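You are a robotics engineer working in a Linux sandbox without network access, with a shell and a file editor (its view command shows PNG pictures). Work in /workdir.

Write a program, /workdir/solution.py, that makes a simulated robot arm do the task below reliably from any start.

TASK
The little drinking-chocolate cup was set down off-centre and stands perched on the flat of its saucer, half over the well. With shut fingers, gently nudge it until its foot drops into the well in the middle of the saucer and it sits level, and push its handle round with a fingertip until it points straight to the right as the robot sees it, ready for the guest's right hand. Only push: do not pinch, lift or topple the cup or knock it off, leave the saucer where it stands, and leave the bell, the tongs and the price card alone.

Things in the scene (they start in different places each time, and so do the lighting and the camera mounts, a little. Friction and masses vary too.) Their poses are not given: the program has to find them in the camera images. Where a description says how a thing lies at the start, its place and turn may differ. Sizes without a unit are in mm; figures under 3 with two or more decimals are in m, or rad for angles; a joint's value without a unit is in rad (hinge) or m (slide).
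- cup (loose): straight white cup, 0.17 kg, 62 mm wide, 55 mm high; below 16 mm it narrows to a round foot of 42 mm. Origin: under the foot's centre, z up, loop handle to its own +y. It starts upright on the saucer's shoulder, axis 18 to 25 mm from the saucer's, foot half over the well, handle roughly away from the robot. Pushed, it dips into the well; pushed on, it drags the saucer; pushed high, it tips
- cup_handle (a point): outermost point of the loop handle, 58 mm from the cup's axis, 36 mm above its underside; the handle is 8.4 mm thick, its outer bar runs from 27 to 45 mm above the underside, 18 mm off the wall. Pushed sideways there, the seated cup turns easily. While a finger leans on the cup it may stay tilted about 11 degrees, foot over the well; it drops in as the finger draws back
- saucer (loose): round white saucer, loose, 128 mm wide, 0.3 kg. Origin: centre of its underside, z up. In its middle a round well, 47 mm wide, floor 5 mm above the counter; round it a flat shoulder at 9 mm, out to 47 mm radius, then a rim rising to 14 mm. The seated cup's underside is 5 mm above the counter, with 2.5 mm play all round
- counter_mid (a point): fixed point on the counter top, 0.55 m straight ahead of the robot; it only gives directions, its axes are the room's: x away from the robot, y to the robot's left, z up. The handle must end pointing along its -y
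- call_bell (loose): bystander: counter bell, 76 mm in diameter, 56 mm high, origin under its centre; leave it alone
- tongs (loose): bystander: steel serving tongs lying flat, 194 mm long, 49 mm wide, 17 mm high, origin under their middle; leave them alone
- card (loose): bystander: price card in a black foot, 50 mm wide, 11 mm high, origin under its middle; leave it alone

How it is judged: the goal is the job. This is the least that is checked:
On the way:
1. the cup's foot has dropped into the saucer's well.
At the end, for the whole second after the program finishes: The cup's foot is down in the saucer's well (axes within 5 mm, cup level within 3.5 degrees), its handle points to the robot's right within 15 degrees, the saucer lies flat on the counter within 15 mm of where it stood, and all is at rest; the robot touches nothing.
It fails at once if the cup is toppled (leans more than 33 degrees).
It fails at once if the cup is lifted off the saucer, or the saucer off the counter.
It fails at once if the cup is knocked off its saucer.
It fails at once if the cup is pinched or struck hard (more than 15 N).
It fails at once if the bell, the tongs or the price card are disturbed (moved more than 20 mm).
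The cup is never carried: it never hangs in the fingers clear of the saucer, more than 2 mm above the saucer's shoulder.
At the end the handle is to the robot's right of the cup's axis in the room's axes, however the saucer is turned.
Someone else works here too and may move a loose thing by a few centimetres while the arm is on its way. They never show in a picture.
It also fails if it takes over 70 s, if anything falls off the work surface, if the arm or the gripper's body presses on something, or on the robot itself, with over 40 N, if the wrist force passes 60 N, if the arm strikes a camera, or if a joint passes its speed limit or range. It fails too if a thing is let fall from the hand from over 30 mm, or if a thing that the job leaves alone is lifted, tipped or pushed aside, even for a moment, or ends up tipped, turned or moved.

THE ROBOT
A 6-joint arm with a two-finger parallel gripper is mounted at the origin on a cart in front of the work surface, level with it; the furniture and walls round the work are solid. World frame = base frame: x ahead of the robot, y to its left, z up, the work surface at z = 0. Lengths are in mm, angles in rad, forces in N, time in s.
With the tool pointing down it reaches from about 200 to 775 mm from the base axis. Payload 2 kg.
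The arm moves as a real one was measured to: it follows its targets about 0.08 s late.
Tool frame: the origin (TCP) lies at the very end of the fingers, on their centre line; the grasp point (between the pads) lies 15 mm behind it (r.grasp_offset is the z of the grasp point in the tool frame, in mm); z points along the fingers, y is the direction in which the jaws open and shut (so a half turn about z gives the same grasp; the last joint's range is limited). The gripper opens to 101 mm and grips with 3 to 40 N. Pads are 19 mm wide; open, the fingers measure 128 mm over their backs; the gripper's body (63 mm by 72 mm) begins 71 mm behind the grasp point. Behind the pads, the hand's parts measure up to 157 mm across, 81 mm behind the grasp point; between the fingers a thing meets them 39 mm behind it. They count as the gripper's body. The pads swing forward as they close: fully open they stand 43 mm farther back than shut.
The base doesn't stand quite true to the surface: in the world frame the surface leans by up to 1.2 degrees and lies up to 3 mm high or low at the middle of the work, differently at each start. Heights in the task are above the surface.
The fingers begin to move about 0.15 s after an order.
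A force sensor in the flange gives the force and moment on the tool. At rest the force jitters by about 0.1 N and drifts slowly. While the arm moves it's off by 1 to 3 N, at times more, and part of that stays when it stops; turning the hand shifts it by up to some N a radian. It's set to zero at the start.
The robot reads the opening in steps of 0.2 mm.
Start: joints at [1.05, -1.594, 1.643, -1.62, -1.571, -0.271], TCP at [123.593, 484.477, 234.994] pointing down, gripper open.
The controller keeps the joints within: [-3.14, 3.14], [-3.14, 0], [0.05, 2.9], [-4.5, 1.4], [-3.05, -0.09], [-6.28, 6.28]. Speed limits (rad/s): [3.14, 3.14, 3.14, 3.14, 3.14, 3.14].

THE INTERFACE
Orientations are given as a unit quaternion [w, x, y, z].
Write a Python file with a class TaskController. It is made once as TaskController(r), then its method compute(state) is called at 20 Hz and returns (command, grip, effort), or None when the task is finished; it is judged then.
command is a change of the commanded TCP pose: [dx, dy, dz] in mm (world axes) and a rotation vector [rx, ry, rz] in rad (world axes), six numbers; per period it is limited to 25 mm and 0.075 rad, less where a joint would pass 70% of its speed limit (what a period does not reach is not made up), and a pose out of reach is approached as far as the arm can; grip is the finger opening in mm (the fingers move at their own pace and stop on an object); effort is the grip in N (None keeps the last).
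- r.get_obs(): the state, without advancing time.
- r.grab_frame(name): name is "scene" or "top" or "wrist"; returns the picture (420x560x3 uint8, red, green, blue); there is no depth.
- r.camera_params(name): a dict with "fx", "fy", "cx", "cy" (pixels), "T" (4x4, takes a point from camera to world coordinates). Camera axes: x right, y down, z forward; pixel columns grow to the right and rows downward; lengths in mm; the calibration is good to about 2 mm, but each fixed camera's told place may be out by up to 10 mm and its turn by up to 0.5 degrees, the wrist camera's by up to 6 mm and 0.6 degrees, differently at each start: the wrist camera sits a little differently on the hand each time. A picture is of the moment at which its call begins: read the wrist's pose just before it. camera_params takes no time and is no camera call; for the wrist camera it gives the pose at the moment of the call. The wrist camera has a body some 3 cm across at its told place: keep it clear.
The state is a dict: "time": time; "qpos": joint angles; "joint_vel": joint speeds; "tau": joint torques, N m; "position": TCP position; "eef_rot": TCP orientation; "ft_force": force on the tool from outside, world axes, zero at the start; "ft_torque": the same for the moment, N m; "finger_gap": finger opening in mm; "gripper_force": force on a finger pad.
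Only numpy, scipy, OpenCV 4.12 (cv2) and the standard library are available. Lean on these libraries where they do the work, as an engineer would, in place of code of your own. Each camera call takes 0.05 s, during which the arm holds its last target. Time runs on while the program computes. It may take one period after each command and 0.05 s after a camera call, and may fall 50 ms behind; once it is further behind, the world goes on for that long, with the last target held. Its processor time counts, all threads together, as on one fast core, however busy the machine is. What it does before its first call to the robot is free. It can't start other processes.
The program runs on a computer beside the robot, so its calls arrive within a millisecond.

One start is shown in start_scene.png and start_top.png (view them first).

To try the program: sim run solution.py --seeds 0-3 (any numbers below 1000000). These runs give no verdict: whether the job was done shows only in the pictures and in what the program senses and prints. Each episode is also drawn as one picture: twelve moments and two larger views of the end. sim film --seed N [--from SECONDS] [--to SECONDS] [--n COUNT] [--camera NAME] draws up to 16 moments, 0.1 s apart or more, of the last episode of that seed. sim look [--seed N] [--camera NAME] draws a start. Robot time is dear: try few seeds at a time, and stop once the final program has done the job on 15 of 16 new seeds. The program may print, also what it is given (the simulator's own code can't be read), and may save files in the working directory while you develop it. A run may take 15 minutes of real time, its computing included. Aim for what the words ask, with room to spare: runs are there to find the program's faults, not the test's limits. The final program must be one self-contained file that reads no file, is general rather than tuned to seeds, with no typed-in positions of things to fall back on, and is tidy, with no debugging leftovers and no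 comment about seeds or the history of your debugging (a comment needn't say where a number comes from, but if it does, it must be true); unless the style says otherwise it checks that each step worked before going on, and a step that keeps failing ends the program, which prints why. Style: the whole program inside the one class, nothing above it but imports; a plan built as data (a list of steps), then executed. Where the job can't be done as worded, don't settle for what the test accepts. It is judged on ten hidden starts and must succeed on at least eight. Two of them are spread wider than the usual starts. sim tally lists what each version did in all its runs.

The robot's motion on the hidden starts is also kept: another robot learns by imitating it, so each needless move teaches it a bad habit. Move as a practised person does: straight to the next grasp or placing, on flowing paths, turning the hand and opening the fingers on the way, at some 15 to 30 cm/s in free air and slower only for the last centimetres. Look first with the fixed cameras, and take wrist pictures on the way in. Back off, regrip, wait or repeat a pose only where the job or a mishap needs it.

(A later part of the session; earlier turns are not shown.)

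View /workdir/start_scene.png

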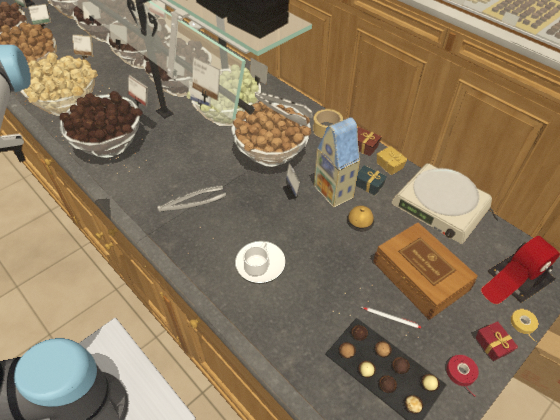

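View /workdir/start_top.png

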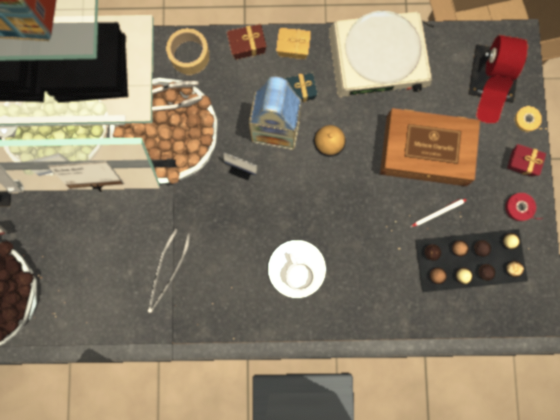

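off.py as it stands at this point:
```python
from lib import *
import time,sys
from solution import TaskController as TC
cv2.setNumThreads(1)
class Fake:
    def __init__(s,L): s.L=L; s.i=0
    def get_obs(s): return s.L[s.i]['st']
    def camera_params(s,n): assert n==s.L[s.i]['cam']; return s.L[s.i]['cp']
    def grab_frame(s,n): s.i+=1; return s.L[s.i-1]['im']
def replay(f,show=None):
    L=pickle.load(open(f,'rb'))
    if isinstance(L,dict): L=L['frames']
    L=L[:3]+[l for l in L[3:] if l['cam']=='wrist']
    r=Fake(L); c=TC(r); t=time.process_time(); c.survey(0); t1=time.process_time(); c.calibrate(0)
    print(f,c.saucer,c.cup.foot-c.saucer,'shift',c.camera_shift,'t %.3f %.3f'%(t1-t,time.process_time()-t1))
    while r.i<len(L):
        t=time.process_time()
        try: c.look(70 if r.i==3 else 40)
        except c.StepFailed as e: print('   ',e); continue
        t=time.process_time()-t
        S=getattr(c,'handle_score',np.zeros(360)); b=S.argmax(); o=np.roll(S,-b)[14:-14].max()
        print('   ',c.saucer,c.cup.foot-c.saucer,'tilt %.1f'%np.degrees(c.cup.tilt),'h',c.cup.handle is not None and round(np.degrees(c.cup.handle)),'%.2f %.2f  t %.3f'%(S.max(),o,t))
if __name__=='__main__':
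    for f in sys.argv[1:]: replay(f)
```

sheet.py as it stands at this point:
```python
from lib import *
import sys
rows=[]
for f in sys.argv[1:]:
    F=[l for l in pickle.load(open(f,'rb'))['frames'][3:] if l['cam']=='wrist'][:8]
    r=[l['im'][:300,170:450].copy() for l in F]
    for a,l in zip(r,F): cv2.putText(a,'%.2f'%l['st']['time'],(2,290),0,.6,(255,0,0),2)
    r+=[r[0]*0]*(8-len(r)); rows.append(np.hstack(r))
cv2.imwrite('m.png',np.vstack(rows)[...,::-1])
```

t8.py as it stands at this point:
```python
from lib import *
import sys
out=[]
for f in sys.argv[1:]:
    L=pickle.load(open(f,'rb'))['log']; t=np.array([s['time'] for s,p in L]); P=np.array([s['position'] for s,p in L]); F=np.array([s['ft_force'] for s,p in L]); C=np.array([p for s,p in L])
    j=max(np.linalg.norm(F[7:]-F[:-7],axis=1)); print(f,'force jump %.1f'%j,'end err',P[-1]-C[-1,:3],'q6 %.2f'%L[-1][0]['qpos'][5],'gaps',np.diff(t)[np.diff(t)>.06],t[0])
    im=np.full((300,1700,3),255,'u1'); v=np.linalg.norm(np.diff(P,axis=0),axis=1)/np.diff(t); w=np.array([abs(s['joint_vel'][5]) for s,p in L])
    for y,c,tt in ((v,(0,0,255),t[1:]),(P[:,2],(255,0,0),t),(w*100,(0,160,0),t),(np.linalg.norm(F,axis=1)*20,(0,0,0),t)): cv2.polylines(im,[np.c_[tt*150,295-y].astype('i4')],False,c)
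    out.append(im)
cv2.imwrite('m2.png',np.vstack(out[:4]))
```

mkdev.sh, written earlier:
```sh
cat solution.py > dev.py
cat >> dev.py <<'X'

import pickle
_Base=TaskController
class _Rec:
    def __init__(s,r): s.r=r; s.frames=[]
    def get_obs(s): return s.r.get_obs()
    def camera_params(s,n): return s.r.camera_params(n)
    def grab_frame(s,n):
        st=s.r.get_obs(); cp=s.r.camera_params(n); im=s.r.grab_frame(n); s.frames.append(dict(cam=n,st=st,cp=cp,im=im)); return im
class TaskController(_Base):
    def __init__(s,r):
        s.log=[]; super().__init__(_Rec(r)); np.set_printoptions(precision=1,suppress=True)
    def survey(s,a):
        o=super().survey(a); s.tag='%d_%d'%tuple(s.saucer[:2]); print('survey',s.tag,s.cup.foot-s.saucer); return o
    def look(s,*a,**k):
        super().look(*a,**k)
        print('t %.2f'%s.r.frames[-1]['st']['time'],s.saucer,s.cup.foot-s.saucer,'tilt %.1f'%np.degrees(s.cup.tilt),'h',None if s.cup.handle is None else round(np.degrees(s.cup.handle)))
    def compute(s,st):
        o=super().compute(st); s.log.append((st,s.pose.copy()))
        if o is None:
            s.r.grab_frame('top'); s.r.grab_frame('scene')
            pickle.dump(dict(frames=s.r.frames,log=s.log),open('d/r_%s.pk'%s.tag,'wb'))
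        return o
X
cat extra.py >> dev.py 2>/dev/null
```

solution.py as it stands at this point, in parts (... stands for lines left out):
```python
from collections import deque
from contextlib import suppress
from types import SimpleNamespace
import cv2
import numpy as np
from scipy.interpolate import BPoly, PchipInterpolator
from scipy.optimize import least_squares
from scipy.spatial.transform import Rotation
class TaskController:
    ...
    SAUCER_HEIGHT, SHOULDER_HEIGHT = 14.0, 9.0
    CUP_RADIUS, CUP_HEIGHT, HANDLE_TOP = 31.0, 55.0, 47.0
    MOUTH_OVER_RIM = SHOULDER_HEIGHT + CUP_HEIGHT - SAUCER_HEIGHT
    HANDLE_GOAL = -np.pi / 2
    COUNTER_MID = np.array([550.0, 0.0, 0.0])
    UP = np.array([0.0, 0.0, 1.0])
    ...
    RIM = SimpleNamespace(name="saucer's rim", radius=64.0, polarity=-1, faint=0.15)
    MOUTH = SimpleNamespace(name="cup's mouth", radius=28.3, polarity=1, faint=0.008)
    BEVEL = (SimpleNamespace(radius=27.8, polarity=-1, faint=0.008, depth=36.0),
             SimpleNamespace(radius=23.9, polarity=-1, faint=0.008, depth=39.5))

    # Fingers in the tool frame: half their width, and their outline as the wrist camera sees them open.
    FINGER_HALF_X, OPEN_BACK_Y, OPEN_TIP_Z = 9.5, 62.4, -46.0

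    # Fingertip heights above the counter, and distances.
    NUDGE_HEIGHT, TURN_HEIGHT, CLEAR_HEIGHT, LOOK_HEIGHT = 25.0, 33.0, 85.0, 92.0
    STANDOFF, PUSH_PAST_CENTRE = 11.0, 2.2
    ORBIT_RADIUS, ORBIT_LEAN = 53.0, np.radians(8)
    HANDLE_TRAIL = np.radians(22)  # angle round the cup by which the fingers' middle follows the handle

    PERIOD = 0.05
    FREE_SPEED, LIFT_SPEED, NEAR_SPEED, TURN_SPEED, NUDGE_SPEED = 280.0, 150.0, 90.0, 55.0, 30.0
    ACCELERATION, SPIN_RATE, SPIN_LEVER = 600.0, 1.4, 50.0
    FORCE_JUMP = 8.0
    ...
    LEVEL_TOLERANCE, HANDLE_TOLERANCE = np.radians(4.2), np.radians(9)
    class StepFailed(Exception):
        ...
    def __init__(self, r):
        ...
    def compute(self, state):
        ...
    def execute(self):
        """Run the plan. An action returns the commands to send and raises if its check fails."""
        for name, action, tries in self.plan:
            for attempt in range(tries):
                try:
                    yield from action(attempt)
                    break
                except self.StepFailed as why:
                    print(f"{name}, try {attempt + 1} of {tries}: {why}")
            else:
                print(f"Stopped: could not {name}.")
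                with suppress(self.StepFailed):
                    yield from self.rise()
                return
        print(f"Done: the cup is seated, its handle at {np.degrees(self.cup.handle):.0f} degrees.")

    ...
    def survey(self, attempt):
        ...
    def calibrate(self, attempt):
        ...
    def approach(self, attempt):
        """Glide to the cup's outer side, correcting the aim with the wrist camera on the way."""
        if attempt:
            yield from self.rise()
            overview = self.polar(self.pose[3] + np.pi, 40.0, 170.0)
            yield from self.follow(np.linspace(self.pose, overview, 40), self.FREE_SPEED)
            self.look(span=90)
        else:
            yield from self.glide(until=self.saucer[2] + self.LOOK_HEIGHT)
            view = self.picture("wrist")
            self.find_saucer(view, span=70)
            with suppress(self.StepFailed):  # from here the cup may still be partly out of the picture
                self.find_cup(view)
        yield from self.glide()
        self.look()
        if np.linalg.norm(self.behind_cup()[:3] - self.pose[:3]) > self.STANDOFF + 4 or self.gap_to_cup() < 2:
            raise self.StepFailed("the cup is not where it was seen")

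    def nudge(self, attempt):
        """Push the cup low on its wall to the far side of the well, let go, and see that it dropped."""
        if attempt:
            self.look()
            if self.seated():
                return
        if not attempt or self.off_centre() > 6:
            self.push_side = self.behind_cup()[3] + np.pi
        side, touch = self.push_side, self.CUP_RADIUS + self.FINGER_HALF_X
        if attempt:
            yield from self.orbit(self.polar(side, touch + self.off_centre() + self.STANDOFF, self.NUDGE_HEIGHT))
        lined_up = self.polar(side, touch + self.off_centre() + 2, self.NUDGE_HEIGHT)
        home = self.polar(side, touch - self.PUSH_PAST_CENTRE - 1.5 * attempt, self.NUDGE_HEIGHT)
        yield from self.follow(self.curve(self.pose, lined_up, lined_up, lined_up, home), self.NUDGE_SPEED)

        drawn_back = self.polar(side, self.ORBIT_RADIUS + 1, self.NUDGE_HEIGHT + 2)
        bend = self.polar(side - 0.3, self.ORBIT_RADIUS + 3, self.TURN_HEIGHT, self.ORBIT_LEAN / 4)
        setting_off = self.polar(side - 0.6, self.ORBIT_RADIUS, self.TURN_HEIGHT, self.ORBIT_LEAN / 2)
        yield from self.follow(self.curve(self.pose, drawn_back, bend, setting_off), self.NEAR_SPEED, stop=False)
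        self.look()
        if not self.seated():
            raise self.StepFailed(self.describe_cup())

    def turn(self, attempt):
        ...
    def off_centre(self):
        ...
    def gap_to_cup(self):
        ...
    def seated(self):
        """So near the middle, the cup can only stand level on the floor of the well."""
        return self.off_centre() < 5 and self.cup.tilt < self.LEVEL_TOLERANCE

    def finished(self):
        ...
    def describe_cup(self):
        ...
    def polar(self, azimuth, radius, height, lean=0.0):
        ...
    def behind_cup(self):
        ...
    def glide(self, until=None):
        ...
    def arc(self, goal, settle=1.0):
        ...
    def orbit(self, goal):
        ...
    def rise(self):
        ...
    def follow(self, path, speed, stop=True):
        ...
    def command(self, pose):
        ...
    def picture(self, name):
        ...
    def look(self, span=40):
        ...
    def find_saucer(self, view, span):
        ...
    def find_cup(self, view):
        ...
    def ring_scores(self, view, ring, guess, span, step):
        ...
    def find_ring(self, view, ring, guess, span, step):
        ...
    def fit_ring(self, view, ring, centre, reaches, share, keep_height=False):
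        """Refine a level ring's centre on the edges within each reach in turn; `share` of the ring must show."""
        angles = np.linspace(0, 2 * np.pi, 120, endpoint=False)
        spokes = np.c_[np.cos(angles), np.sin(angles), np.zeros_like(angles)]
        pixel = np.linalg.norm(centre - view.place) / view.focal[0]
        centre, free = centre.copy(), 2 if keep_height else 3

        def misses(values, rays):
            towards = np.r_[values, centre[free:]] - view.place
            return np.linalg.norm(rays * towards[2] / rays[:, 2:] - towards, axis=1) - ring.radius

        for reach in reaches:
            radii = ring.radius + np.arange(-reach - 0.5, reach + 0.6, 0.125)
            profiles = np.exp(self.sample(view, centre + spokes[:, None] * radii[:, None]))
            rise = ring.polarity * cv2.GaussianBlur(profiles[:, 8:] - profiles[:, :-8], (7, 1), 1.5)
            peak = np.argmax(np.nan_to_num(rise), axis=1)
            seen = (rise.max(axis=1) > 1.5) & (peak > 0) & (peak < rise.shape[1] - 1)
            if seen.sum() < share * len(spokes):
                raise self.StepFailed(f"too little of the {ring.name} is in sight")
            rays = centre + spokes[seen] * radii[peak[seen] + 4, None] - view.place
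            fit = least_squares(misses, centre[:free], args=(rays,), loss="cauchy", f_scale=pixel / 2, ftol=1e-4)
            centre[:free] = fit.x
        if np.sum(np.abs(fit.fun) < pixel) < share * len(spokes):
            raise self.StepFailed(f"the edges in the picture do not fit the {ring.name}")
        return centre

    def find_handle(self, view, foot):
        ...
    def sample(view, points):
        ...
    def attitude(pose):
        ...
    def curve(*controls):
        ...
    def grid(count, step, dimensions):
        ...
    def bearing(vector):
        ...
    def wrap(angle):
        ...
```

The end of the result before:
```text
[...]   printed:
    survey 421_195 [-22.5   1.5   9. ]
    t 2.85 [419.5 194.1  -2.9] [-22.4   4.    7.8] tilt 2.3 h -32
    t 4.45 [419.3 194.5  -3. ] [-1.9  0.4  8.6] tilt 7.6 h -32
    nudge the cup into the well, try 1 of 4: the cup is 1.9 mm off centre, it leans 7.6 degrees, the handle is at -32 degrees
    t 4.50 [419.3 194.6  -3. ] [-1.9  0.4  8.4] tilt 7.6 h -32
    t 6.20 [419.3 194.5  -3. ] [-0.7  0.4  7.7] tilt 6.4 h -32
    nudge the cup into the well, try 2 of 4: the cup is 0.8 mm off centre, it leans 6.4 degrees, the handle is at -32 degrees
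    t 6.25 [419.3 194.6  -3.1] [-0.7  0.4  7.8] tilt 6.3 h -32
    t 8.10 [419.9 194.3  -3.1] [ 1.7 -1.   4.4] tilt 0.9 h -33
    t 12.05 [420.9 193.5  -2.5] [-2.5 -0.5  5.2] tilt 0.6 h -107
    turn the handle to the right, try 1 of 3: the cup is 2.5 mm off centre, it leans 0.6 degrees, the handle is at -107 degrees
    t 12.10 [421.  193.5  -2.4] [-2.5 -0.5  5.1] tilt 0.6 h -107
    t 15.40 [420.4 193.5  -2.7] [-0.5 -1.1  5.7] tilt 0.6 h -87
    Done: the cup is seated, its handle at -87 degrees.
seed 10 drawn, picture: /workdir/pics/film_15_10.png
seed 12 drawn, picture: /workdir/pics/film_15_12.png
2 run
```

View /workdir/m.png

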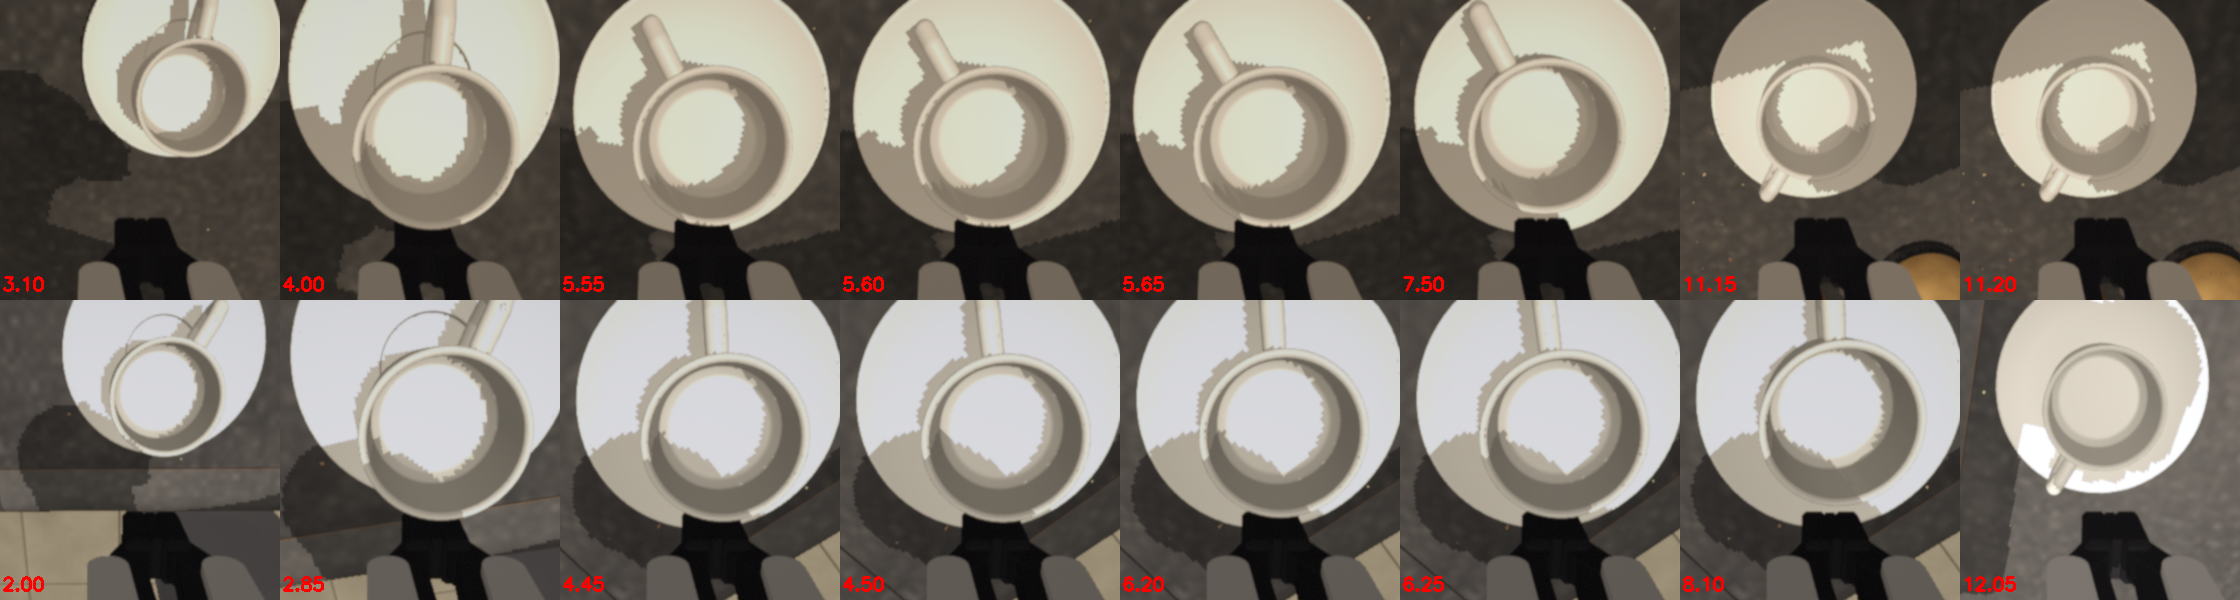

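```bash
cd /workdir; python3 - <<'E'
s=open('solution.py').read()
def rep(a,b):
    global s
    assert s.count(a)==1,a
    s=s.replace(a,b)
rep("pixel = np.linalg.norm(centre - view.place) / view.focal[0]","slack = max(0.9, np.linalg.norm(centre - view.place) / view.focal[0])  # at least a pixel")
rep("f_scale=pixel / 2","f_scale=slack / 3"); rep("< pixel)","< slack)")
rep('''            self.look()
            if self.seated():
                return
''','''            with suppress(self.StepFailed):  # it may have dropped since; if that cannot be seen, push again
                self.look()
                if self.seated():
                    return
''')
open('solution.py','w').write(s)
E
python3 off.py old/r_461* d/r_* old2/* | sed 's/0.00 0.00//'; mv d/r_* old2; cat > extra.py <<'E'
    def calibrate(s,a):
        o=super().calibrate(a); d={0:[40,0,0],1:[-40,0,0],2:[15,-38,0]}[int(s.saucer[0]>520)+int(s.saucer[0]>600)]
        print('offset',d); s.saucer=s.saucer+d; s.cup.foot=s.cup.foot+d; return o
E
sh mkdev.sh; sim run dev.py --seeds 8,13,15; python3 sheet.py $(ls -tr d/r_*); python3 t8.py d/r_*
```

View /workdir/m.png

```text
old/r_461_161.pk [461.18 160.97   0.  ] [-19.5   3.    9. ] shift [-0.2 -1.6  2. ] t 0.027 0.047
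    too little of the cup's mouth is in sight
    [461.6  167.92  -5.77] [-18.03   5.61   9.81] tilt 1.4 h -34   t 0.032
    [462.22 167.54  -6.69] [-18.88   5.76   8.61] tilt 0.6 h -35   t 0.032
    [463.03 167.49  -6.53] [ 1.7  -1.12  5.11] tilt 0.9 h -38   t 0.034
    [463.23 167.88  -6.62] [ 1.81 -1.26  4.94] tilt 0.6 h -38   t 0.034
    [464.15 166.23  -5.94] [-3.22 -1.4   5.67] tilt 1.4 h -91   t 0.034
d/r_421_195.pk [421.29 195.24   0.  ] [-22.5   1.5   9. ] shift [-1.8 -0.8  2.6] t 0.024 0.032
    [419.24 194.13  -2.92] [-22.17   4.03   7.65] tilt 0.9 h -31   t 0.035
    [419.47 194.09  -2.88] [-22.35   4.03   7.83] tilt 1.8 h -32   t 0.033
    [419.35 194.53  -3.04] [-1.85  0.41  8.69] tilt 7.6 h -32   t 0.034
    [419.31 194.58  -3.04] [-1.8   0.38  8.75] tilt 8.2 h -33   t 0.032
    [419.32 194.54  -3.05] [-0.57  0.42  7.93] tilt 6.4 h -32   t 0.032
    [419.32 194.6   -3.06] [-0.61  0.37  7.9 ] tilt 7.0 h -32   t 0.032
    [419.88 194.33  -3.06] [ 1.67 -1.01  4.4 ] tilt 0.9 h -33   t 0.034
    [420.95 193.51  -2.47] [-2.45 -0.48  5.07] tilt 0.6 h -107   t 0.035
    [420.96 193.53  -2.45] [-2.46 -0.51  5.05] tilt 0.6 h -107   t 0.034
    [420.4  193.53  -2.69] [-0.5  -1.08  5.65] tilt 0.6 h -87   t 0.032
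d/r_603_-78.pk [603.23 -78.65   0.  ] [-21.    1.5   9. ] shift [ 4.2  2.4 -3.6] t 0.024 0.034
    [598.45 -85.33   0.  ] [-20.01   2.4   10.09] tilt 1.4 h -9   t 0.034
    [598.55 -85.29   0.41] [-19.91   1.91   9.38] tilt 2.5 h -9   t 0.031
    [598.72 -84.96   0.8 ] [-0.02 -0.39  8.33] tilt 11.1 h -6   t 0.033
    [598.75 -84.94   0.88] [ 0.01 -0.51  8.5 ] tilt 11.1 h -6   t 0.031
    [598.81 -84.94   0.97] [ 0.01 -0.5   8.54] tilt 11.1 h -6   t 0.031
    [598.74 -84.95   0.8 ] [3.43 0.14 4.66] tilt 0.9 h -4   t 0.033
    [599.28 -86.21   0.63] [ 0.26 -2.38  5.05] tilt 0.9 h -67   t 0.034
    [599.28 -86.22   0.7 ] [ 0.32 -2.4   4.87] tilt 0.9 h -67   t 0.032
    [599.01 -86.21   0.72] [-0.2  -1.87  5.71] tilt 1.3 h -91   t 0.031
old2/r_458_-41.pk [458.92 -41.2    0.  ] [-22.5   3.    9. ] shift [-3.2 -2.6 -3.8] t 0.022 0.032
    [458.92 -41.86  -4.  ] [-22.64   3.03   8.62] tilt 0.6 h -28   t 0.036
    [459.21 -41.38  -3.73] [-22.7    2.86   8.54] tilt 2.0 h -28   t 0.030
    [458.74 -40.79  -3.35] [ 3.01 -1.6   4.4 ] tilt 1.3 h -30   t 0.033
    [460.76 -40.02  -3.12] [-1.12 -2.93  4.48] tilt 0.6 h -92   t 0.033
old2/r_512_121.pk [512.19 120.9    0.  ] [-18.  -6.   9.] shift [1.8 1.  0.8] t 0.023 0.035
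    [506.37 122.67  -0.08] [-17.29  -6.03   7.59] tilt 0.0 h 12   t 0.035
    [506.22 123.51  -0.07] [-17.22  -5.93   8.21] tilt 3.2 h 12   t 0.032
    [505.38 124.01   0.26] [2.99 0.55 4.49] tilt 0.6 h 12   t 0.033
    [508.33 125.32   0.26] [-1.03 -2.01  3.85] tilt 0.9 h -92   t 0.032
old2/r_553_182.pk [553.34 182.48   0.  ] [-19.5  10.5   9. ] shift [0.2 0.2 1.2] t 0.022 0.032
    [552.41 181.45   0.52] [-19.68  10.1    8.5 ] tilt 2.0 h -5   t 0.033
    [552.92 181.7    0.88] [-19.59  10.     8.8 ] tilt 2.0 h -5   t 0.031
    [553.15 182.29   1.18] [ 2.29 -1.74  4.94] tilt 0.6 h -4   t 0.032
    [554.75 179.72   1.64] [-3.49 -1.17  4.87] tilt 1.3 h -88   t 0.033
old2/r_586_14.pk [586.5   14.48   0.  ] [-18.   6.   9.] shift [-0.6 -1.6 -5.2] t 0.023 0.037
    [592.22  10.69   2.75] [-18.29   7.03   8.18] tilt 3.6 h False   t 0.033
    [592.25  10.71   2.9 ] [-18.1    6.91   8.58] tilt 3.2 h -35   t 0.031
    [592.64  11.19   3.02] [ 2.31 -1.12  4.68] tilt 0.6 h -34   t 0.036
    [593.42   8.8    2.69] [-1.11 -1.28  5.7 ] tilt 0.6 h -90   t 0.033
old2/r_617_-94.pk [617.88 -94.09   0.  ] [-21.    4.5   9. ] shift [ 0.  -3.2  3.8] t 0.023 0.035
    [611.5  -96.3    0.96] [-21.74   4.37   9.04] tilt 2.0 h 0   t 0.033
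    [611.69 -96.24   1.24] [-21.64   4.02   8.84] tilt 3.2 h 0   t 0.034
    [611.84 -95.63   1.64] [ 2.63 -0.69  4.2 ] tilt 1.4 h 1   t 0.033
    [613.17 -97.6    1.28] [-1.25 -1.44  5.2 ] tilt 1.3 h -91   t 0.033
old2/r_683_77.pk [683.16  77.1    0.  ] [-18.   0.   9.] shift [ 0.  -3.6  0.8] t 0.022 0.029
    [678.86  68.95  -0.72] [-19.97   1.16   8.25] tilt 1.8 h 29   t 0.034
    [678.08  69.48  -0.87] [-19.82   1.1    8.52] tilt 2.3 h 29   t 0.032
    [678.93  69.33  -0.41] [-19.91   0.85   7.64] tilt 9.8 h 29   t 0.031
    [678.19  69.43  -0.87] [-20.     1.03   8.3 ] tilt 2.3 h 30   t 0.033
    [677.76  69.79  -0.8 ] [ 3.1  -0.68  4.2 ] tilt 1.4 h 28   t 0.034
    [679.03  70.69  -1.23] [ 0.16 -2.    5.59] tilt 0.6 h -93   t 0.034
seed 8: ran (11.15 s)
  peaks (forces smoothed over 0.04 s; joint_speed as a share of its limit): {'wrist_N': 1.63, 'joint_speed': 0.46}
  printed:
    survey 512_120 [-18.  -6.   9.]
    offset [40, 0, 0]
    t 3.60 [506.2 123.5  -0.1] [-17.2  -5.9   8.3] tilt 3.2 h 12
    t 5.40 [505.4 124.    0.2] [3.  0.6 4.5] tilt 0.6 h 12
    t 9.70 [508.3 125.3   0.3] [-1.  -2.   3.9] tilt 0.9 h -92
    Done: the cup is seated, its handle at -92 degrees.
seed 13: ran (10.45 s)
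  peaks (forces smoothed over 0.04 s; joint_speed as a share of its limit): {'wrist_N': 1.48, 'joint_speed': 0.43}
  printed:
    survey 548_85 [-21.   10.5   9. ]
    offset [-40, 0, 0]
    t 3.45 [542.7  80.4   1.3] [-19.9  12.    8.9] tilt 2.6 h -30
    t 5.50 [542.3  80.9   1.3] [ 3.3 -1.7  5. ] tilt 1.3 h -31
    t 9.00 [544.3  82.1   1.2] [-0.3 -2.6  6.8] tilt 0.6 h -94
    Done: the cup is seated, its handle at -94 degrees.
seed 15: ran (10.8 s)
  peaks (forces smoothed over 0.04 s; joint_speed as a share of its limit): {'wrist_N': 1.64, 'joint_speed': 0.44}
  printed:
    survey 631_135 [-19.5   3.    9. ]
    offset [15, -38, 0]
    t 3.75 [630.5 134.4  -3.6] [-19.9   3.6   8.8] tilt 2.6 h -31
    t 5.65 [630.5 135.4  -3. ] [ 2.1 -1.8  4.6] tilt 2.7 h -34
    t 9.35 [633.5 132.7  -2.6] [-2.5 -1.5  5.4] tilt 0.0 h -91
    Done: the cup is seated, its handle at -91 degrees.
seed 8 drawn, picture: /workdir/pics/film_18_8.png
seed 13 drawn, picture: /workdir/pics/film_18_13.png
seed 15 drawn, picture: /workdir/pics/film_18_15.png
3 run
d/r_512_120.pk force jump 3.9 end err [ 0.25 -0.1  -0.43] q6 4.11 gaps [0.2 0.1 0.1 0.1] 0.0
d/r_548_85.pk force jump 2.9 end err [ 0.27 -0.11 -0.38] q6 4.04 gaps [0.2 0.1 0.1 0.1] 0.0
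d/r_631_135.pk force jump 2.9 end err [ 0.23 -0.11 -0.36] q6 4.14 gaps [0.2 0.1 0.1 0.1] 0.0
```

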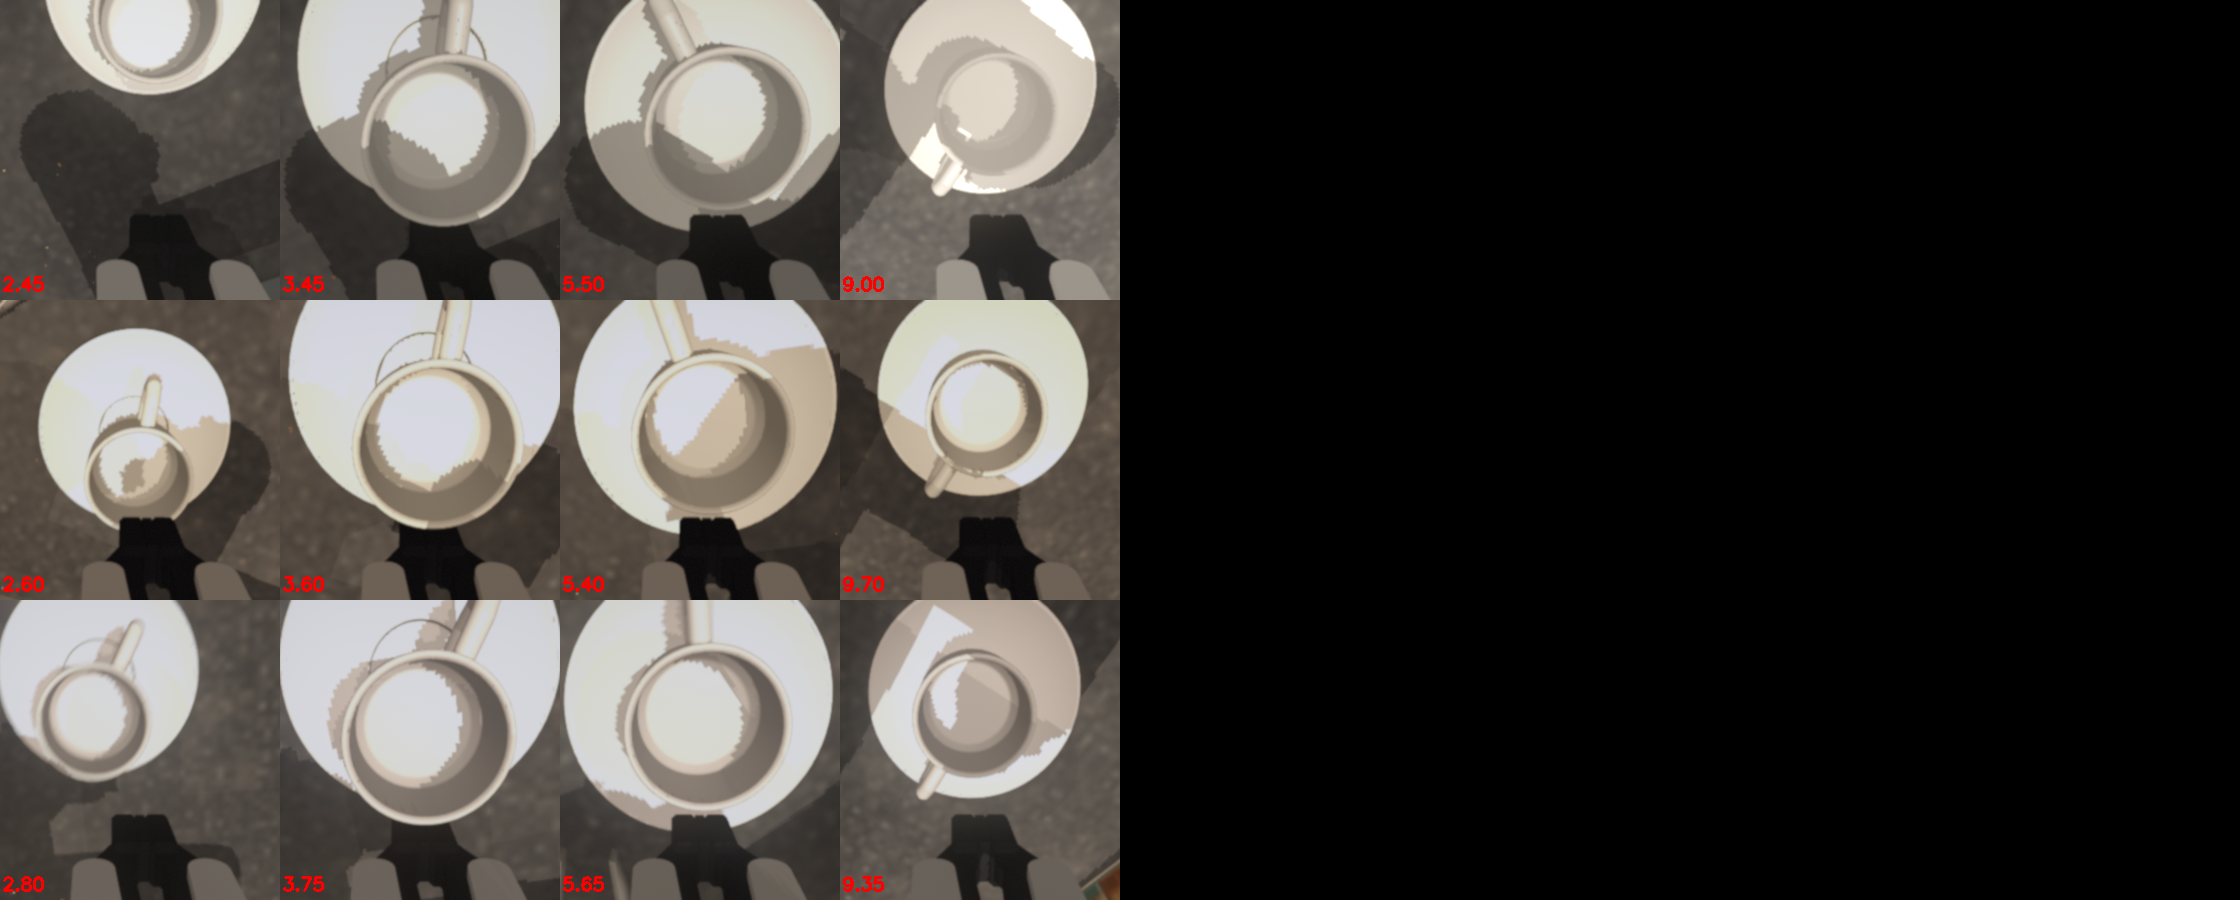

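```bash
cd /workdir; python3 - <<'E'
s=open('solution.py').read()
def rep(a,b):
    global s
    assert s.count(a)==1,a
    s=s.replace(a,b)
rep("self.off_centre() < 5 and","self.off_centre() < 6 and"); rep("self.off_centre() > 6:","self.off_centre() > 8:")
rep('print(f"Done: the cup is seated, its handle at {np.degrees(self.cup.handle):.0f} degrees.")','print(f"Done: {self.describe_cup()}.")')
rep("NUDGE_HEIGHT, TURN_HEIGHT, CLEAR_HEIGHT, LOOK_HEIGHT","NUDGE_HEIGHT, TURN_HEIGHT, CLEAR_HEIGHT, LOOK_HEIGHT")
open('solution.py','w').write(s)
E
cat solution.py; awk 'length>120' solution.py
```

```text
from collections import deque
from contextlib import suppress
from types import SimpleNamespace

import cv2
import numpy as np
from scipy.interpolate import BPoly, PchipInterpolator
from scipy.optimize import least_squares
from scipy.spatial.transform import Rotation


class TaskController:
    """Nudges a cup into its saucer's well, then pushes its handle round to the right.

    The hand always faces the cup: it pushes the wall with the flat of the shut
    fingers, then circles the cup and takes the handle along with a finger's back.
    That keeps the cup in the wrist picture and the hand within the saucer's outline.

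    A pose is [x, y, z, heading, lean]: heading is the direction of the tool's x axis
    (the camera's side), lean tips the top of the hand that way. Units: mm, rad, s.
    """

    # Crockery. Heights on the cup are measured from its underside.
    SAUCER_HEIGHT, SHOULDER_HEIGHT = 14.0, 9.0
    CUP_RADIUS, CUP_HEIGHT, HANDLE_TOP = 31.0, 55.0, 47.0
    MOUTH_OVER_RIM = SHOULDER_HEIGHT + CUP_HEIGHT - SAUCER_HEIGHT
    HANDLE_GOAL = -np.pi / 2
    COUNTER_MID = np.array([550.0, 0.0, 0.0])
    UP = np.array([0.0, 0.0, 1.0])

    # Circles to be seen on it. Polarity 1 is brighter outside; gradients of log brightness
    # below `faint` (per mm) count for little; the bevel runs round the cup's floor,
    # its two edges at `depth` below the mouth.
    RIM = SimpleNamespace(name="saucer's rim", radius=64.0, polarity=-1, faint=0.15)
    MOUTH = SimpleNamespace(name="cup's mouth", radius=28.3, polarity=1, faint=0.008)
    BEVEL = (SimpleNamespace(radius=27.8, polarity=-1, faint=0.008, depth=36.0),
             SimpleNamespace(radius=23.9, polarity=-1, faint=0.008, depth=39.5))

    # Fingers in the tool frame: half their width, and their outline as the wrist camera sees them open.
    FINGER_HALF_X, OPEN_BACK_Y, OPEN_TIP_Z = 9.5, 62.4, -46.0

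    # Fingertip heights above the counter, and distances.
    NUDGE_HEIGHT, TURN_HEIGHT, CLEAR_HEIGHT, LOOK_HEIGHT = 25.0, 33.0, 85.0, 92.0
    STANDOFF, PUSH_PAST_CENTRE = 11.0, 2.2
    ORBIT_RADIUS, ORBIT_LEAN = 53.0, np.radians(8)
    HANDLE_TRAIL = np.radians(22)  # angle round the cup by which the fingers' middle follows the handle

    PERIOD = 0.05
    FREE_SPEED, LIFT_SPEED, NEAR_SPEED, TURN_SPEED, NUDGE_SPEED = 280.0, 150.0, 90.0, 55.0, 30.0
    ACCELERATION, SPIN_RATE, SPIN_LEVER = 600.0, 1.4, 50.0
    FORCE_JUMP = 8.0

    # A cup with one side of its foot still on the shoulder leans 5.5 degrees or more.
    LEVEL_TOLERANCE, HANDLE_TOLERANCE = np.radians(4.2), np.radians(9)

    class StepFailed(Exception):
        """A step did not reach its aim; the message says why."""

    def __init__(self, r):
        self.r = r
        self.state = r.get_obs()
        x_axis = Rotation.from_quat(self.state["eef_rot"], scalar_first=True).apply([1, 0, 0])
        self.pose = np.r_[self.state["position"], self.bearing(x_axis), 0.0]
        self.velocity = np.zeros(5)
        self.camera_shift = np.zeros(3)  # true minus told place of the wrist camera, tool frame
        self.saucer = None  # centre of its underside
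        self.cup = None  # foot (a cup's height straight below the mouth), tilt and handle bearing
        self.push_side = None  # bearing from the saucer's middle to the nudging fingers
        self.plan = [
            # name, action, tries
            ("find the cup and saucer", self.survey, 3),
            ("calibrate the wrist camera", self.calibrate, 3),
            ("come down behind the cup", self.approach, 3),
            ("nudge the cup into the well", self.nudge, 4),
            ("turn the handle to the right", self.turn, 3),
        ]
        self.commands = self.execute()

    def compute(self, state):
        self.state = state
        command = next(self.commands, None)
        return None if command is None else (command, 0.0, 10.0)

    def execute(self):
        """Run the plan. An action returns the commands to send and raises if its check fails."""
        for name, action, tries in self.plan:
            for attempt in range(tries):
                try:
                    yield from action(attempt)
                    break
                except self.StepFailed as why:
                    print(f"{name}, try {attempt + 1} of {tries}: {why}")
            else:
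                print(f"Stopped: could not {name}.")
                with suppress(self.StepFailed):
                    yield from self.rise()
                return
        print(f"Done: {self.describe_cup()}.")

    # ------------------------------------------------------------------ steps

    def survey(self, attempt):
        """Place the saucer, and the cup on it, roughly with the fixed cameras."""
        rims, votes = [], 0.0
        for name in ("top", "scene"):
            view = self.picture(name)
            guess, span = (rims[0], 60) if rims else (self.COUNTER_MID + self.SAUCER_HEIGHT * self.UP, 320)
            with suppress(self.StepFailed):
                rim = self.find_ring(view, self.RIM, guess, span, step=4.0)
                rim = self.fit_ring(view, self.RIM, rim, reaches=(8, 5), share=0.6, keep_height=True)
                offsets, score = self.ring_scores(view, self.MOUTH, rim + self.MOUTH_OVER_RIM * self.UP, 28, step=1.5)
                rims.append(rim)
                votes = votes + score
        if not rims:
            raise self.StepFailed("no saucer in the fixed cameras' pictures")
        on_shoulder = np.linalg.norm(offsets, axis=1) > 15
        self.saucer = np.mean(rims, axis=0) - self.SAUCER_HEIGHT * self.UP
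        foot = self.saucer + offsets[on_shoulder][np.argmax(votes[on_shoulder])] + self.SHOULDER_HEIGHT * self.UP
        self.cup = SimpleNamespace(foot=foot, tilt=0.0, handle=None)
        return ()

    def calibrate(self, attempt):
        """Find where the wrist camera really sits from the outline of the open fingers."""
        view = self.picture("wrist")
        points, normals = [], []
        for side in (-1, 1):
            for along in np.linspace(0, 1, 12):
                points += [[self.FINGER_HALF_X, side * self.OPEN_BACK_Y, self.OPEN_TIP_Z - 4 - 20 * along],
                           [self.FINGER_HALF_X, side * (self.OPEN_BACK_Y - 1.5 - 6 * along), self.OPEN_TIP_Z]]
                normals += [[0, side * 0.45, 0], [0, 0, 1.0]]
        points, normals = view.tcp + view.hand.apply(points), view.hand.apply(normals)
        shift = np.zeros(3)
        for count, step in ((8, 1.0), (6, 0.2)):
            shifts = shift + self.grid(count, step, 3).reshape(-1, 3)
            outline = points - view.hand.apply(shifts)[:, None]
            margin = normals * (1 + step / 2)
            contrast = np.nan_to_num(self.sample(view, outline + margin) - self.sample(view, outline - margin))
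            contrast = np.sqrt(contrast.clip(0))
            best = np.argmax(contrast.sum(axis=1))
            shift = shifts[best]
        if np.mean(contrast[best] > 0.25) < 0.8:
            raise self.StepFailed("the fingers' outline is not clear in the wrist picture")
        self.camera_shift = shift
        return ()

    def approach(self, attempt):
        """Glide to the cup's outer side, correcting the aim with the wrist camera on the way."""
        if attempt:
            yield from self.rise()
            overview = self.polar(self.pose[3] + np.pi, 40.0, 170.0)
            yield from self.follow(np.linspace(self.pose, overview, 40), self.FREE_SPEED)
            self.look(span=90)
        else:
            yield from self.glide(until=self.saucer[2] + self.LOOK_HEIGHT)
            view = self.picture("wrist")
            self.find_saucer(view, span=70)
            with suppress(self.StepFailed):  # from here the cup may still be partly out of the picture
                self.find_cup(view)
        yield from self.glide()
        self.look()
        if np.linalg.norm(self.behind_cup()[:3] - self.pose[:3]) > self.STANDOFF + 4 or self.gap_to_cup() < 2:
            raise self.StepFailed("the cup is not where it was seen")

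    def nudge(self, attempt):
        """Push the cup low on its wall to the far side of the well, let go, and see that it dropped."""
        if attempt:
            with suppress(self.StepFailed):  # it may have dropped since; if that cannot be seen, push again
                self.look()
                if self.seated():
                    return
        if not attempt or self.off_centre() > 8:
            self.push_side = self.behind_cup()[3] + np.pi
        side, touch = self.push_side, self.CUP_RADIUS + self.FINGER_HALF_X
        if attempt:
            yield from self.orbit(self.polar(side, touch + self.off_centre() + self.STANDOFF, self.NUDGE_HEIGHT))
        lined_up = self.polar(side, touch + self.off_centre() + 2, self.NUDGE_HEIGHT)
        home = self.polar(side, touch - self.PUSH_PAST_CENTRE - 1.5 * attempt, self.NUDGE_HEIGHT)
        yield from self.follow(self.curve(self.pose, lined_up, lined_up, lined_up, home), self.NUDGE_SPEED)

        drawn_back = self.polar(side, self.ORBIT_RADIUS + 1, self.NUDGE_HEIGHT + 2)
        bend = self.polar(side - 0.3, self.ORBIT_RADIUS + 3, self.TURN_HEIGHT, self.ORBIT_LEAN / 4)
        setting_off = self.polar(side - 0.6, self.ORBIT_RADIUS, self.TURN_HEIGHT, self.ORBIT_LEAN / 2)
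        yield from self.follow(self.curve(self.pose, drawn_back, bend, setting_off), self.NEAR_SPEED, stop=False)
        self.look()
        if not self.seated():
            raise self.StepFailed(self.describe_cup())

    def turn(self, attempt):
        """Circle the cup, taking the handle along to the goal, then lift clear and check."""
        if attempt or self.cup.handle is None:
            yield from self.rise()
            self.look()
            if self.finished():
                return
            if self.cup.handle is None or not self.seated():
                raise self.StepFailed(self.describe_cup())
        here = self.pose[3] + np.pi
        behind = self.wrap(here - self.cup.handle) if attempt else (here - self.cup.handle) % (2 * np.pi)
        sweep = self.wrap(self.HANDLE_GOAL - self.cup.handle + np.pi / 2) - np.pi / 2  # clockwise by preference
        way = np.sign(sweep)
        ready = here - behind - way * (self.HANDLE_TRAIL + 0.2)
        end = here - behind + sweep - way * self.HANDLE_TRAIL

        if self.pose[2] > self.saucer[2] + self.CUP_HEIGHT or way > 0:
            yield from self.rise()
            yield from self.orbit(self.polar(ready, self.ORBIT_RADIUS, self.CLEAR_HEIGHT, self.ORBIT_LEAN))
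            yield from self.orbit(self.polar(ready, self.ORBIT_RADIUS, self.TURN_HEIGHT, self.ORBIT_LEAN))
        path = self.arc(self.polar(end, self.ORBIT_RADIUS, self.TURN_HEIGHT, self.ORBIT_LEAN), settle=0.4)
        pushing = way * (path[:, 3] + np.pi - ready) > 0
        yield from self.follow(path, np.where(pushing, self.TURN_SPEED, self.NEAR_SPEED))

        eased_off = self.polar(end - way * 0.15, self.ORBIT_RADIUS, self.TURN_HEIGHT + 4, self.ORBIT_LEAN)
        clear = self.polar(end - way * 0.15, self.ORBIT_RADIUS, self.CLEAR_HEIGHT, self.ORBIT_LEAN / 2)
        yield from self.follow(self.curve(self.pose, eased_off, eased_off, clear), self.LIFT_SPEED)
        self.look()
        if not self.finished():
            raise self.StepFailed(self.describe_cup())

    # ----------------------------------------------------------------- checks

    def off_centre(self):
        return np.linalg.norm((self.cup.foot - self.saucer)[:2])

    def gap_to_cup(self):
        return np.linalg.norm(self.cup.foot[:2] - self.pose[:2]) - self.CUP_RADIUS - self.FINGER_HALF_X

    def seated(self):
        """So near the middle, the cup can only stand level on the floor of the well."""
        return self.off_centre() < 6 and self.cup.tilt < self.LEVEL_TOLERANCE

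    def finished(self):
        return (self.seated() and self.cup.handle is not None
                and abs(self.wrap(self.cup.handle - self.HANDLE_GOAL)) < self.HANDLE_TOLERANCE)

    def describe_cup(self):
        handle = "unseen" if self.cup.handle is None else f"at {np.degrees(self.cup.handle):.0f} degrees"
        return (f"the cup is {self.off_centre():.1f} mm off centre, "
                f"it leans {np.degrees(self.cup.tilt):.1f} degrees, the handle is {handle}")

    # ----------------------------------------------------------------- motion

    def polar(self, azimuth, radius, height, lean=0.0):
        """The pose at that place about the saucer's axis, facing it."""
        return np.r_[self.saucer + [radius * np.cos(azimuth), radius * np.sin(azimuth), height], azimuth - np.pi, lean]

    def behind_cup(self):
        """The pose from which a straight push takes the cup to the middle of the saucer."""
        heading = self.pose[3] + self.wrap(self.bearing(self.saucer - self.cup.foot) - self.pose[3])
        radius = self.off_centre() + self.CUP_RADIUS + self.FINGER_HALF_X + self.STANDOFF
        return self.polar(heading + np.pi, radius, self.NUDGE_HEIGHT)

    def glide(self, until=None):
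        """Carry the present motion on into a curve that comes down behind the cup."""
        goal = self.behind_cup()
        sideways, drop = np.linalg.norm(goal[:2] - self.pose[:2]), self.pose[2] - goal[2]
        # The farther there is to go sideways, the longer the fingers stay above the cup.
        above = goal + [0, 0, min(100.0, drop * min(1.0, 0.3 + sideways / 50)), 0, 0]
        moving = np.any(self.velocity)
        onward = self.pose + (0.1 * self.velocity if moving else (above - self.pose) / 3)
        path = self.curve(self.pose, onward, above, above, goal)
        to_go = np.linalg.norm(path[:, :3] - goal[:3], axis=1)
        for command in self.follow(path, np.interp(to_go, [20, 200], [self.NEAR_SPEED, self.FREE_SPEED])):
            yield command
            if until is not None and self.pose[2] < until:
                return

    def arc(self, goal, settle=1.0):
        """A path round the saucer's axis; radius, height and lean arrive after the share `settle` of it."""
        ends = [[np.linalg.norm(p[:2] - self.saucer[:2]), p[2] - self.saucer[2], p[4]] for p in (self.pose, goal)]
        share = np.linspace(0, 1, 80)
        shape = PchipInterpolator([0, settle, 2], [ends[0], ends[1], ends[1]])(share)
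        azimuths = np.linspace(self.pose[3], goal[3], len(share)) + np.pi
        path = np.array([self.polar(a, *s) for a, s in zip(azimuths, shape)])
        return path + np.outer((1 - share / settle).clip(0), self.pose - path[0])

    def orbit(self, goal):
        yield from self.follow(self.arc(goal), self.NEAR_SPEED)

    def rise(self):
        """Lift the fingertips above the cup, unless they are there already."""
        if self.saucer is not None and self.pose[2] < self.saucer[2] + self.CLEAR_HEIGHT - 5:
            above = np.r_[self.pose[:2], self.saucer[2] + self.CLEAR_HEIGHT, self.pose[3:]]
            yield from self.follow(np.linspace(self.pose, above, 20), self.NEAR_SPEED)

    def follow(self, path, speed, stop=True):
        """Time a path of poses within the speed and acceleration limits and send it, watching the force."""
        metric = np.array([1, 1, 1, self.SPIN_LEVER, self.SPIN_LEVER])
        slope = np.gradient(path, axis=0)
        pace = np.maximum(np.linalg.norm(slope[:, :3], axis=1) / speed,
                          np.linalg.norm(slope[:, 3:], axis=1) / self.SPIN_RATE)
        limit = np.linalg.norm(slope * metric, axis=1) / (pace + 1e-12)
        limit[0] = np.linalg.norm(self.velocity * metric)
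        limit[-1] *= not stop
        lengths = np.linalg.norm(np.diff(path, axis=0) * metric, axis=1)
        along = np.r_[0, np.cumsum(lengths)]
        speeds = np.sqrt(np.min(limit ** 2 + 2 * self.ACCELERATION * np.abs(along[:, None] - along), axis=1))
        times = np.r_[0, np.cumsum(2 * lengths / (speeds[1:] + speeds[:-1] + 1e-9))]

        recent = deque(maxlen=8)
        for t in np.linspace(0, times[-1], int(np.ceil(times[-1] / self.PERIOD)) + 1)[1:]:
            # The sensor's zero wanders as the hand turns, so only a quick rise counts.
            recent.append((self.pose, self.state["ft_force"]))
            if np.linalg.norm(recent[-1][1] - recent[0][1]) > self.FORCE_JUMP:
                for pose, _ in reversed(recent):
                    yield self.command(pose)
                yield self.command(self.pose)
                raise self.StepFailed("the hand met unexpected resistance")
            yield self.command(np.array([np.interp(t, times, column) for column in path.T]))
        if stop:
            yield self.command(self.pose)

    def command(self, pose):
        """The change of target that leads to the pose."""
        spin = self.attitude(pose) * self.attitude(self.pose).inv()
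        change = pose - self.pose
        self.pose, self.velocity = pose, change / self.PERIOD
        return np.r_[change[:3], spin.as_rotvec()]

    # ----------------------------------------------------------------- vision

    def picture(self, name):
        """A log-brightness picture with the camera's pose at that moment."""
        state, camera = self.r.get_obs(), self.r.camera_params(name)
        image = self.r.grab_frame(name)
        hand = Rotation.from_quat(state["eef_rot"], scalar_first=True)
        place = camera["T"][:3, 3] + (hand.apply(self.camera_shift) if name == "wrist" else 0)
        return SimpleNamespace(
            image=np.log(cv2.cvtColor(image.astype(np.float32), cv2.COLOR_RGB2GRAY) + 30),
            focal=np.array([camera["fx"], camera["fy"]]), centre=np.array([camera["cx"], camera["cy"]]),
            axes=camera["T"][:3, :3], place=place, hand=hand, tcp=state["position"])

    def look(self, span=40):
        """Measure the saucer and the cup in a wrist picture."""
        view = self.picture("wrist")
        self.find_saucer(view, span)
        self.find_cup(view)

    def find_saucer(self, view, span):
        """Measure the saucer; the cup is taken to have moved with it."""
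        expected = self.saucer + self.SAUCER_HEIGHT * self.UP
        rim = self.find_ring(view, self.RIM, expected, span, step=2.0)
        moved = self.fit_ring(view, self.RIM, rim, reaches=(6, 2), share=0.25) - expected
        self.saucer, self.cup.foot = self.saucer + moved, self.cup.foot + moved

    def find_cup(self, view):
        """Measure the cup. Its axis runs from the middle of the bevel inside to the middle of the mouth."""
        expected = self.saucer + (self.SHOULDER_HEIGHT + self.CUP_HEIGHT - 2) * self.UP
        mouth = self.find_ring(view, self.MOUTH, expected, span=34, step=1.0)
        mouth = self.fit_ring(view, self.MOUTH, mouth, reaches=(1.6, 1.2), share=0.6)
        votes = 0.0
        for edge in self.BEVEL:
            offsets, score = self.ring_scores(view, edge, mouth - edge.depth * self.UP, span=10, step=0.4)
            votes = votes + score
        tilt = np.arctan2(np.linalg.norm(offsets[np.argmax(votes)]), self.BEVEL[0].depth)
        foot = mouth - self.CUP_HEIGHT * self.UP
        self.cup = SimpleNamespace(foot=foot, tilt=tilt, handle=self.find_handle(view, foot))

    def ring_scores(self, view, ring, guess, span, step):
        """How well a level ring matches at each offset from the guess.

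        Mainly the direction of the gradient counts, so that weak edges hold their own beside shadows.
        """
        count, margin = round(span / step), round(ring.radius / step) + 2
        offsets, patch, field = (self.grid(n, step, 2) for n in (count, margin, count + margin))
        plan_view = self.sample(view, guess + np.pad(field, ((0, 0), (0, 0), (0, 1))))
        slopes = np.nan_to_num(np.dstack(np.gradient(plan_view, step)))
        slopes /= np.linalg.norm(slopes, axis=2, keepdims=True) + ring.faint
        distance = np.linalg.norm(patch, axis=2, keepdims=True) + 1e-9
        kernel = ring.polarity * patch / distance * np.exp(-0.5 * ((distance - ring.radius) / step) ** 2)
        score = cv2.matchTemplate(slopes.astype(np.float32), kernel.astype(np.float32), cv2.TM_CCORR)
        return np.pad(offsets.reshape(-1, 2), ((0, 0), (0, 1))), score.ravel()

    def find_ring(self, view, ring, guess, span, step):
        offsets, score = self.ring_scores(view, ring, guess, span, step)
        return guess + offsets[np.argmax(score)]

    def fit_ring(self, view, ring, centre, reaches, share, keep_height=False):
        """Refine a level ring's centre on the edges within each reach in turn; `share` of the ring must show."""
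        angles = np.linspace(0, 2 * np.pi, 120, endpoint=False)
        spokes = np.c_[np.cos(angles), np.sin(angles), np.zeros_like(angles)]
        slack = max(0.9, np.linalg.norm(centre - view.place) / view.focal[0])  # at least a pixel
        centre, free = centre.copy(), 2 if keep_height else 3

        def misses(values, rays):
            towards = np.r_[values, centre[free:]] - view.place
            return np.linalg.norm(rays * towards[2] / rays[:, 2:] - towards, axis=1) - ring.radius

        for reach in reaches:
            radii = ring.radius + np.arange(-reach - 0.5, reach + 0.6, 0.125)
            profiles = np.exp(self.sample(view, centre + spokes[:, None] * radii[:, None]))
            rise = ring.polarity * cv2.GaussianBlur(profiles[:, 8:] - profiles[:, :-8], (7, 1), 1.5)
            peak = np.argmax(np.nan_to_num(rise), axis=1)
            seen = (rise.max(axis=1) > 1.5) & (peak > 0) & (peak < rise.shape[1] - 1)
            if seen.sum() < share * len(spokes):
                raise self.StepFailed(f"too little of the {ring.name} is in sight")
            rays = centre + spokes[seen] * radii[peak[seen] + 4, None] - view.place
            fit = least_squares(misses, centre[:free], args=(rays,), loss="cauchy", f_scale=slack / 3, ftol=1e-4)
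            centre[:free] = fit.x
        if np.sum(np.abs(fit.fun) < slack) < share * len(spokes):
            raise self.StepFailed(f"the edges in the picture do not fit the {ring.name}")
        return centre

    def find_handle(self, view, foot):
        """The bearing of the handle's top bar, or None. Being round, it is shaded across its whole width."""
        bearings = np.radians(np.arange(-180, 180, 1.0))
        out = np.c_[np.cos(bearings), np.sin(bearings), np.zeros_like(bearings)]
        along, across = np.meshgrid(np.arange(35.0, 52.0), np.arange(-4.0, 4.5), indexing="ij")
        points = (foot + self.HANDLE_TOP * self.UP + along.reshape(-1, 1) * out[:, None]
                  + across.reshape(-1, 1) * np.cross(self.UP, out)[:, None])
        strips = self.sample(view, points).reshape(-1, *along.shape)
        lengthwise, crosswise = np.nan_to_num(np.gradient(strips, axis=(1, 2)))
        strength = np.hypot(lengthwise, crosswise) + self.MOUTH.faint
        parallel = (np.abs(crosswise) - np.abs(lengthwise)) / strength
        rounded = -np.sign(across) * crosswise / strength
        score = (parallel + rounded).mean(axis=(1, 2))
        return bearings[np.argmax(score)] if score.max() > 0.45 else None

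    @staticmethod
    def sample(view, points):
        """The picture's values at world points; NaN outside it."""
        local = (points - view.place) @ view.axes
        pixels = (local[..., :2] / local[..., 2:] * view.focal + view.centre).astype(np.float32)
        return cv2.remap(view.image, pixels, None, cv2.INTER_LINEAR, borderValue=np.nan)

    # --------------------------------------------------------------- geometry

    @staticmethod
    def attitude(pose):
        return Rotation.from_euler("ZYX", [pose[3], pose[4], np.pi])

    @staticmethod
    def curve(*controls):
        """Poses along a Bezier curve."""
        return BPoly(np.array(controls)[:, None], [0, 1])(np.linspace(0, 1, 120))

    @staticmethod
    def grid(count, step, dimensions):
        """A lattice reaching `count` steps each way from the origin."""
        ticks = step * np.arange(-count, count + 1)
        return np.stack(np.meshgrid(*[ticks] * dimensions, indexing="ij"), axis=-1)

    @staticmethod
    def bearing(vector):
        return np.arctan2(vector[1], vector[0])

    @staticmethod
    def wrap(angle):
        return (angle + np.pi) % (2 * np.pi) - np.pi
```

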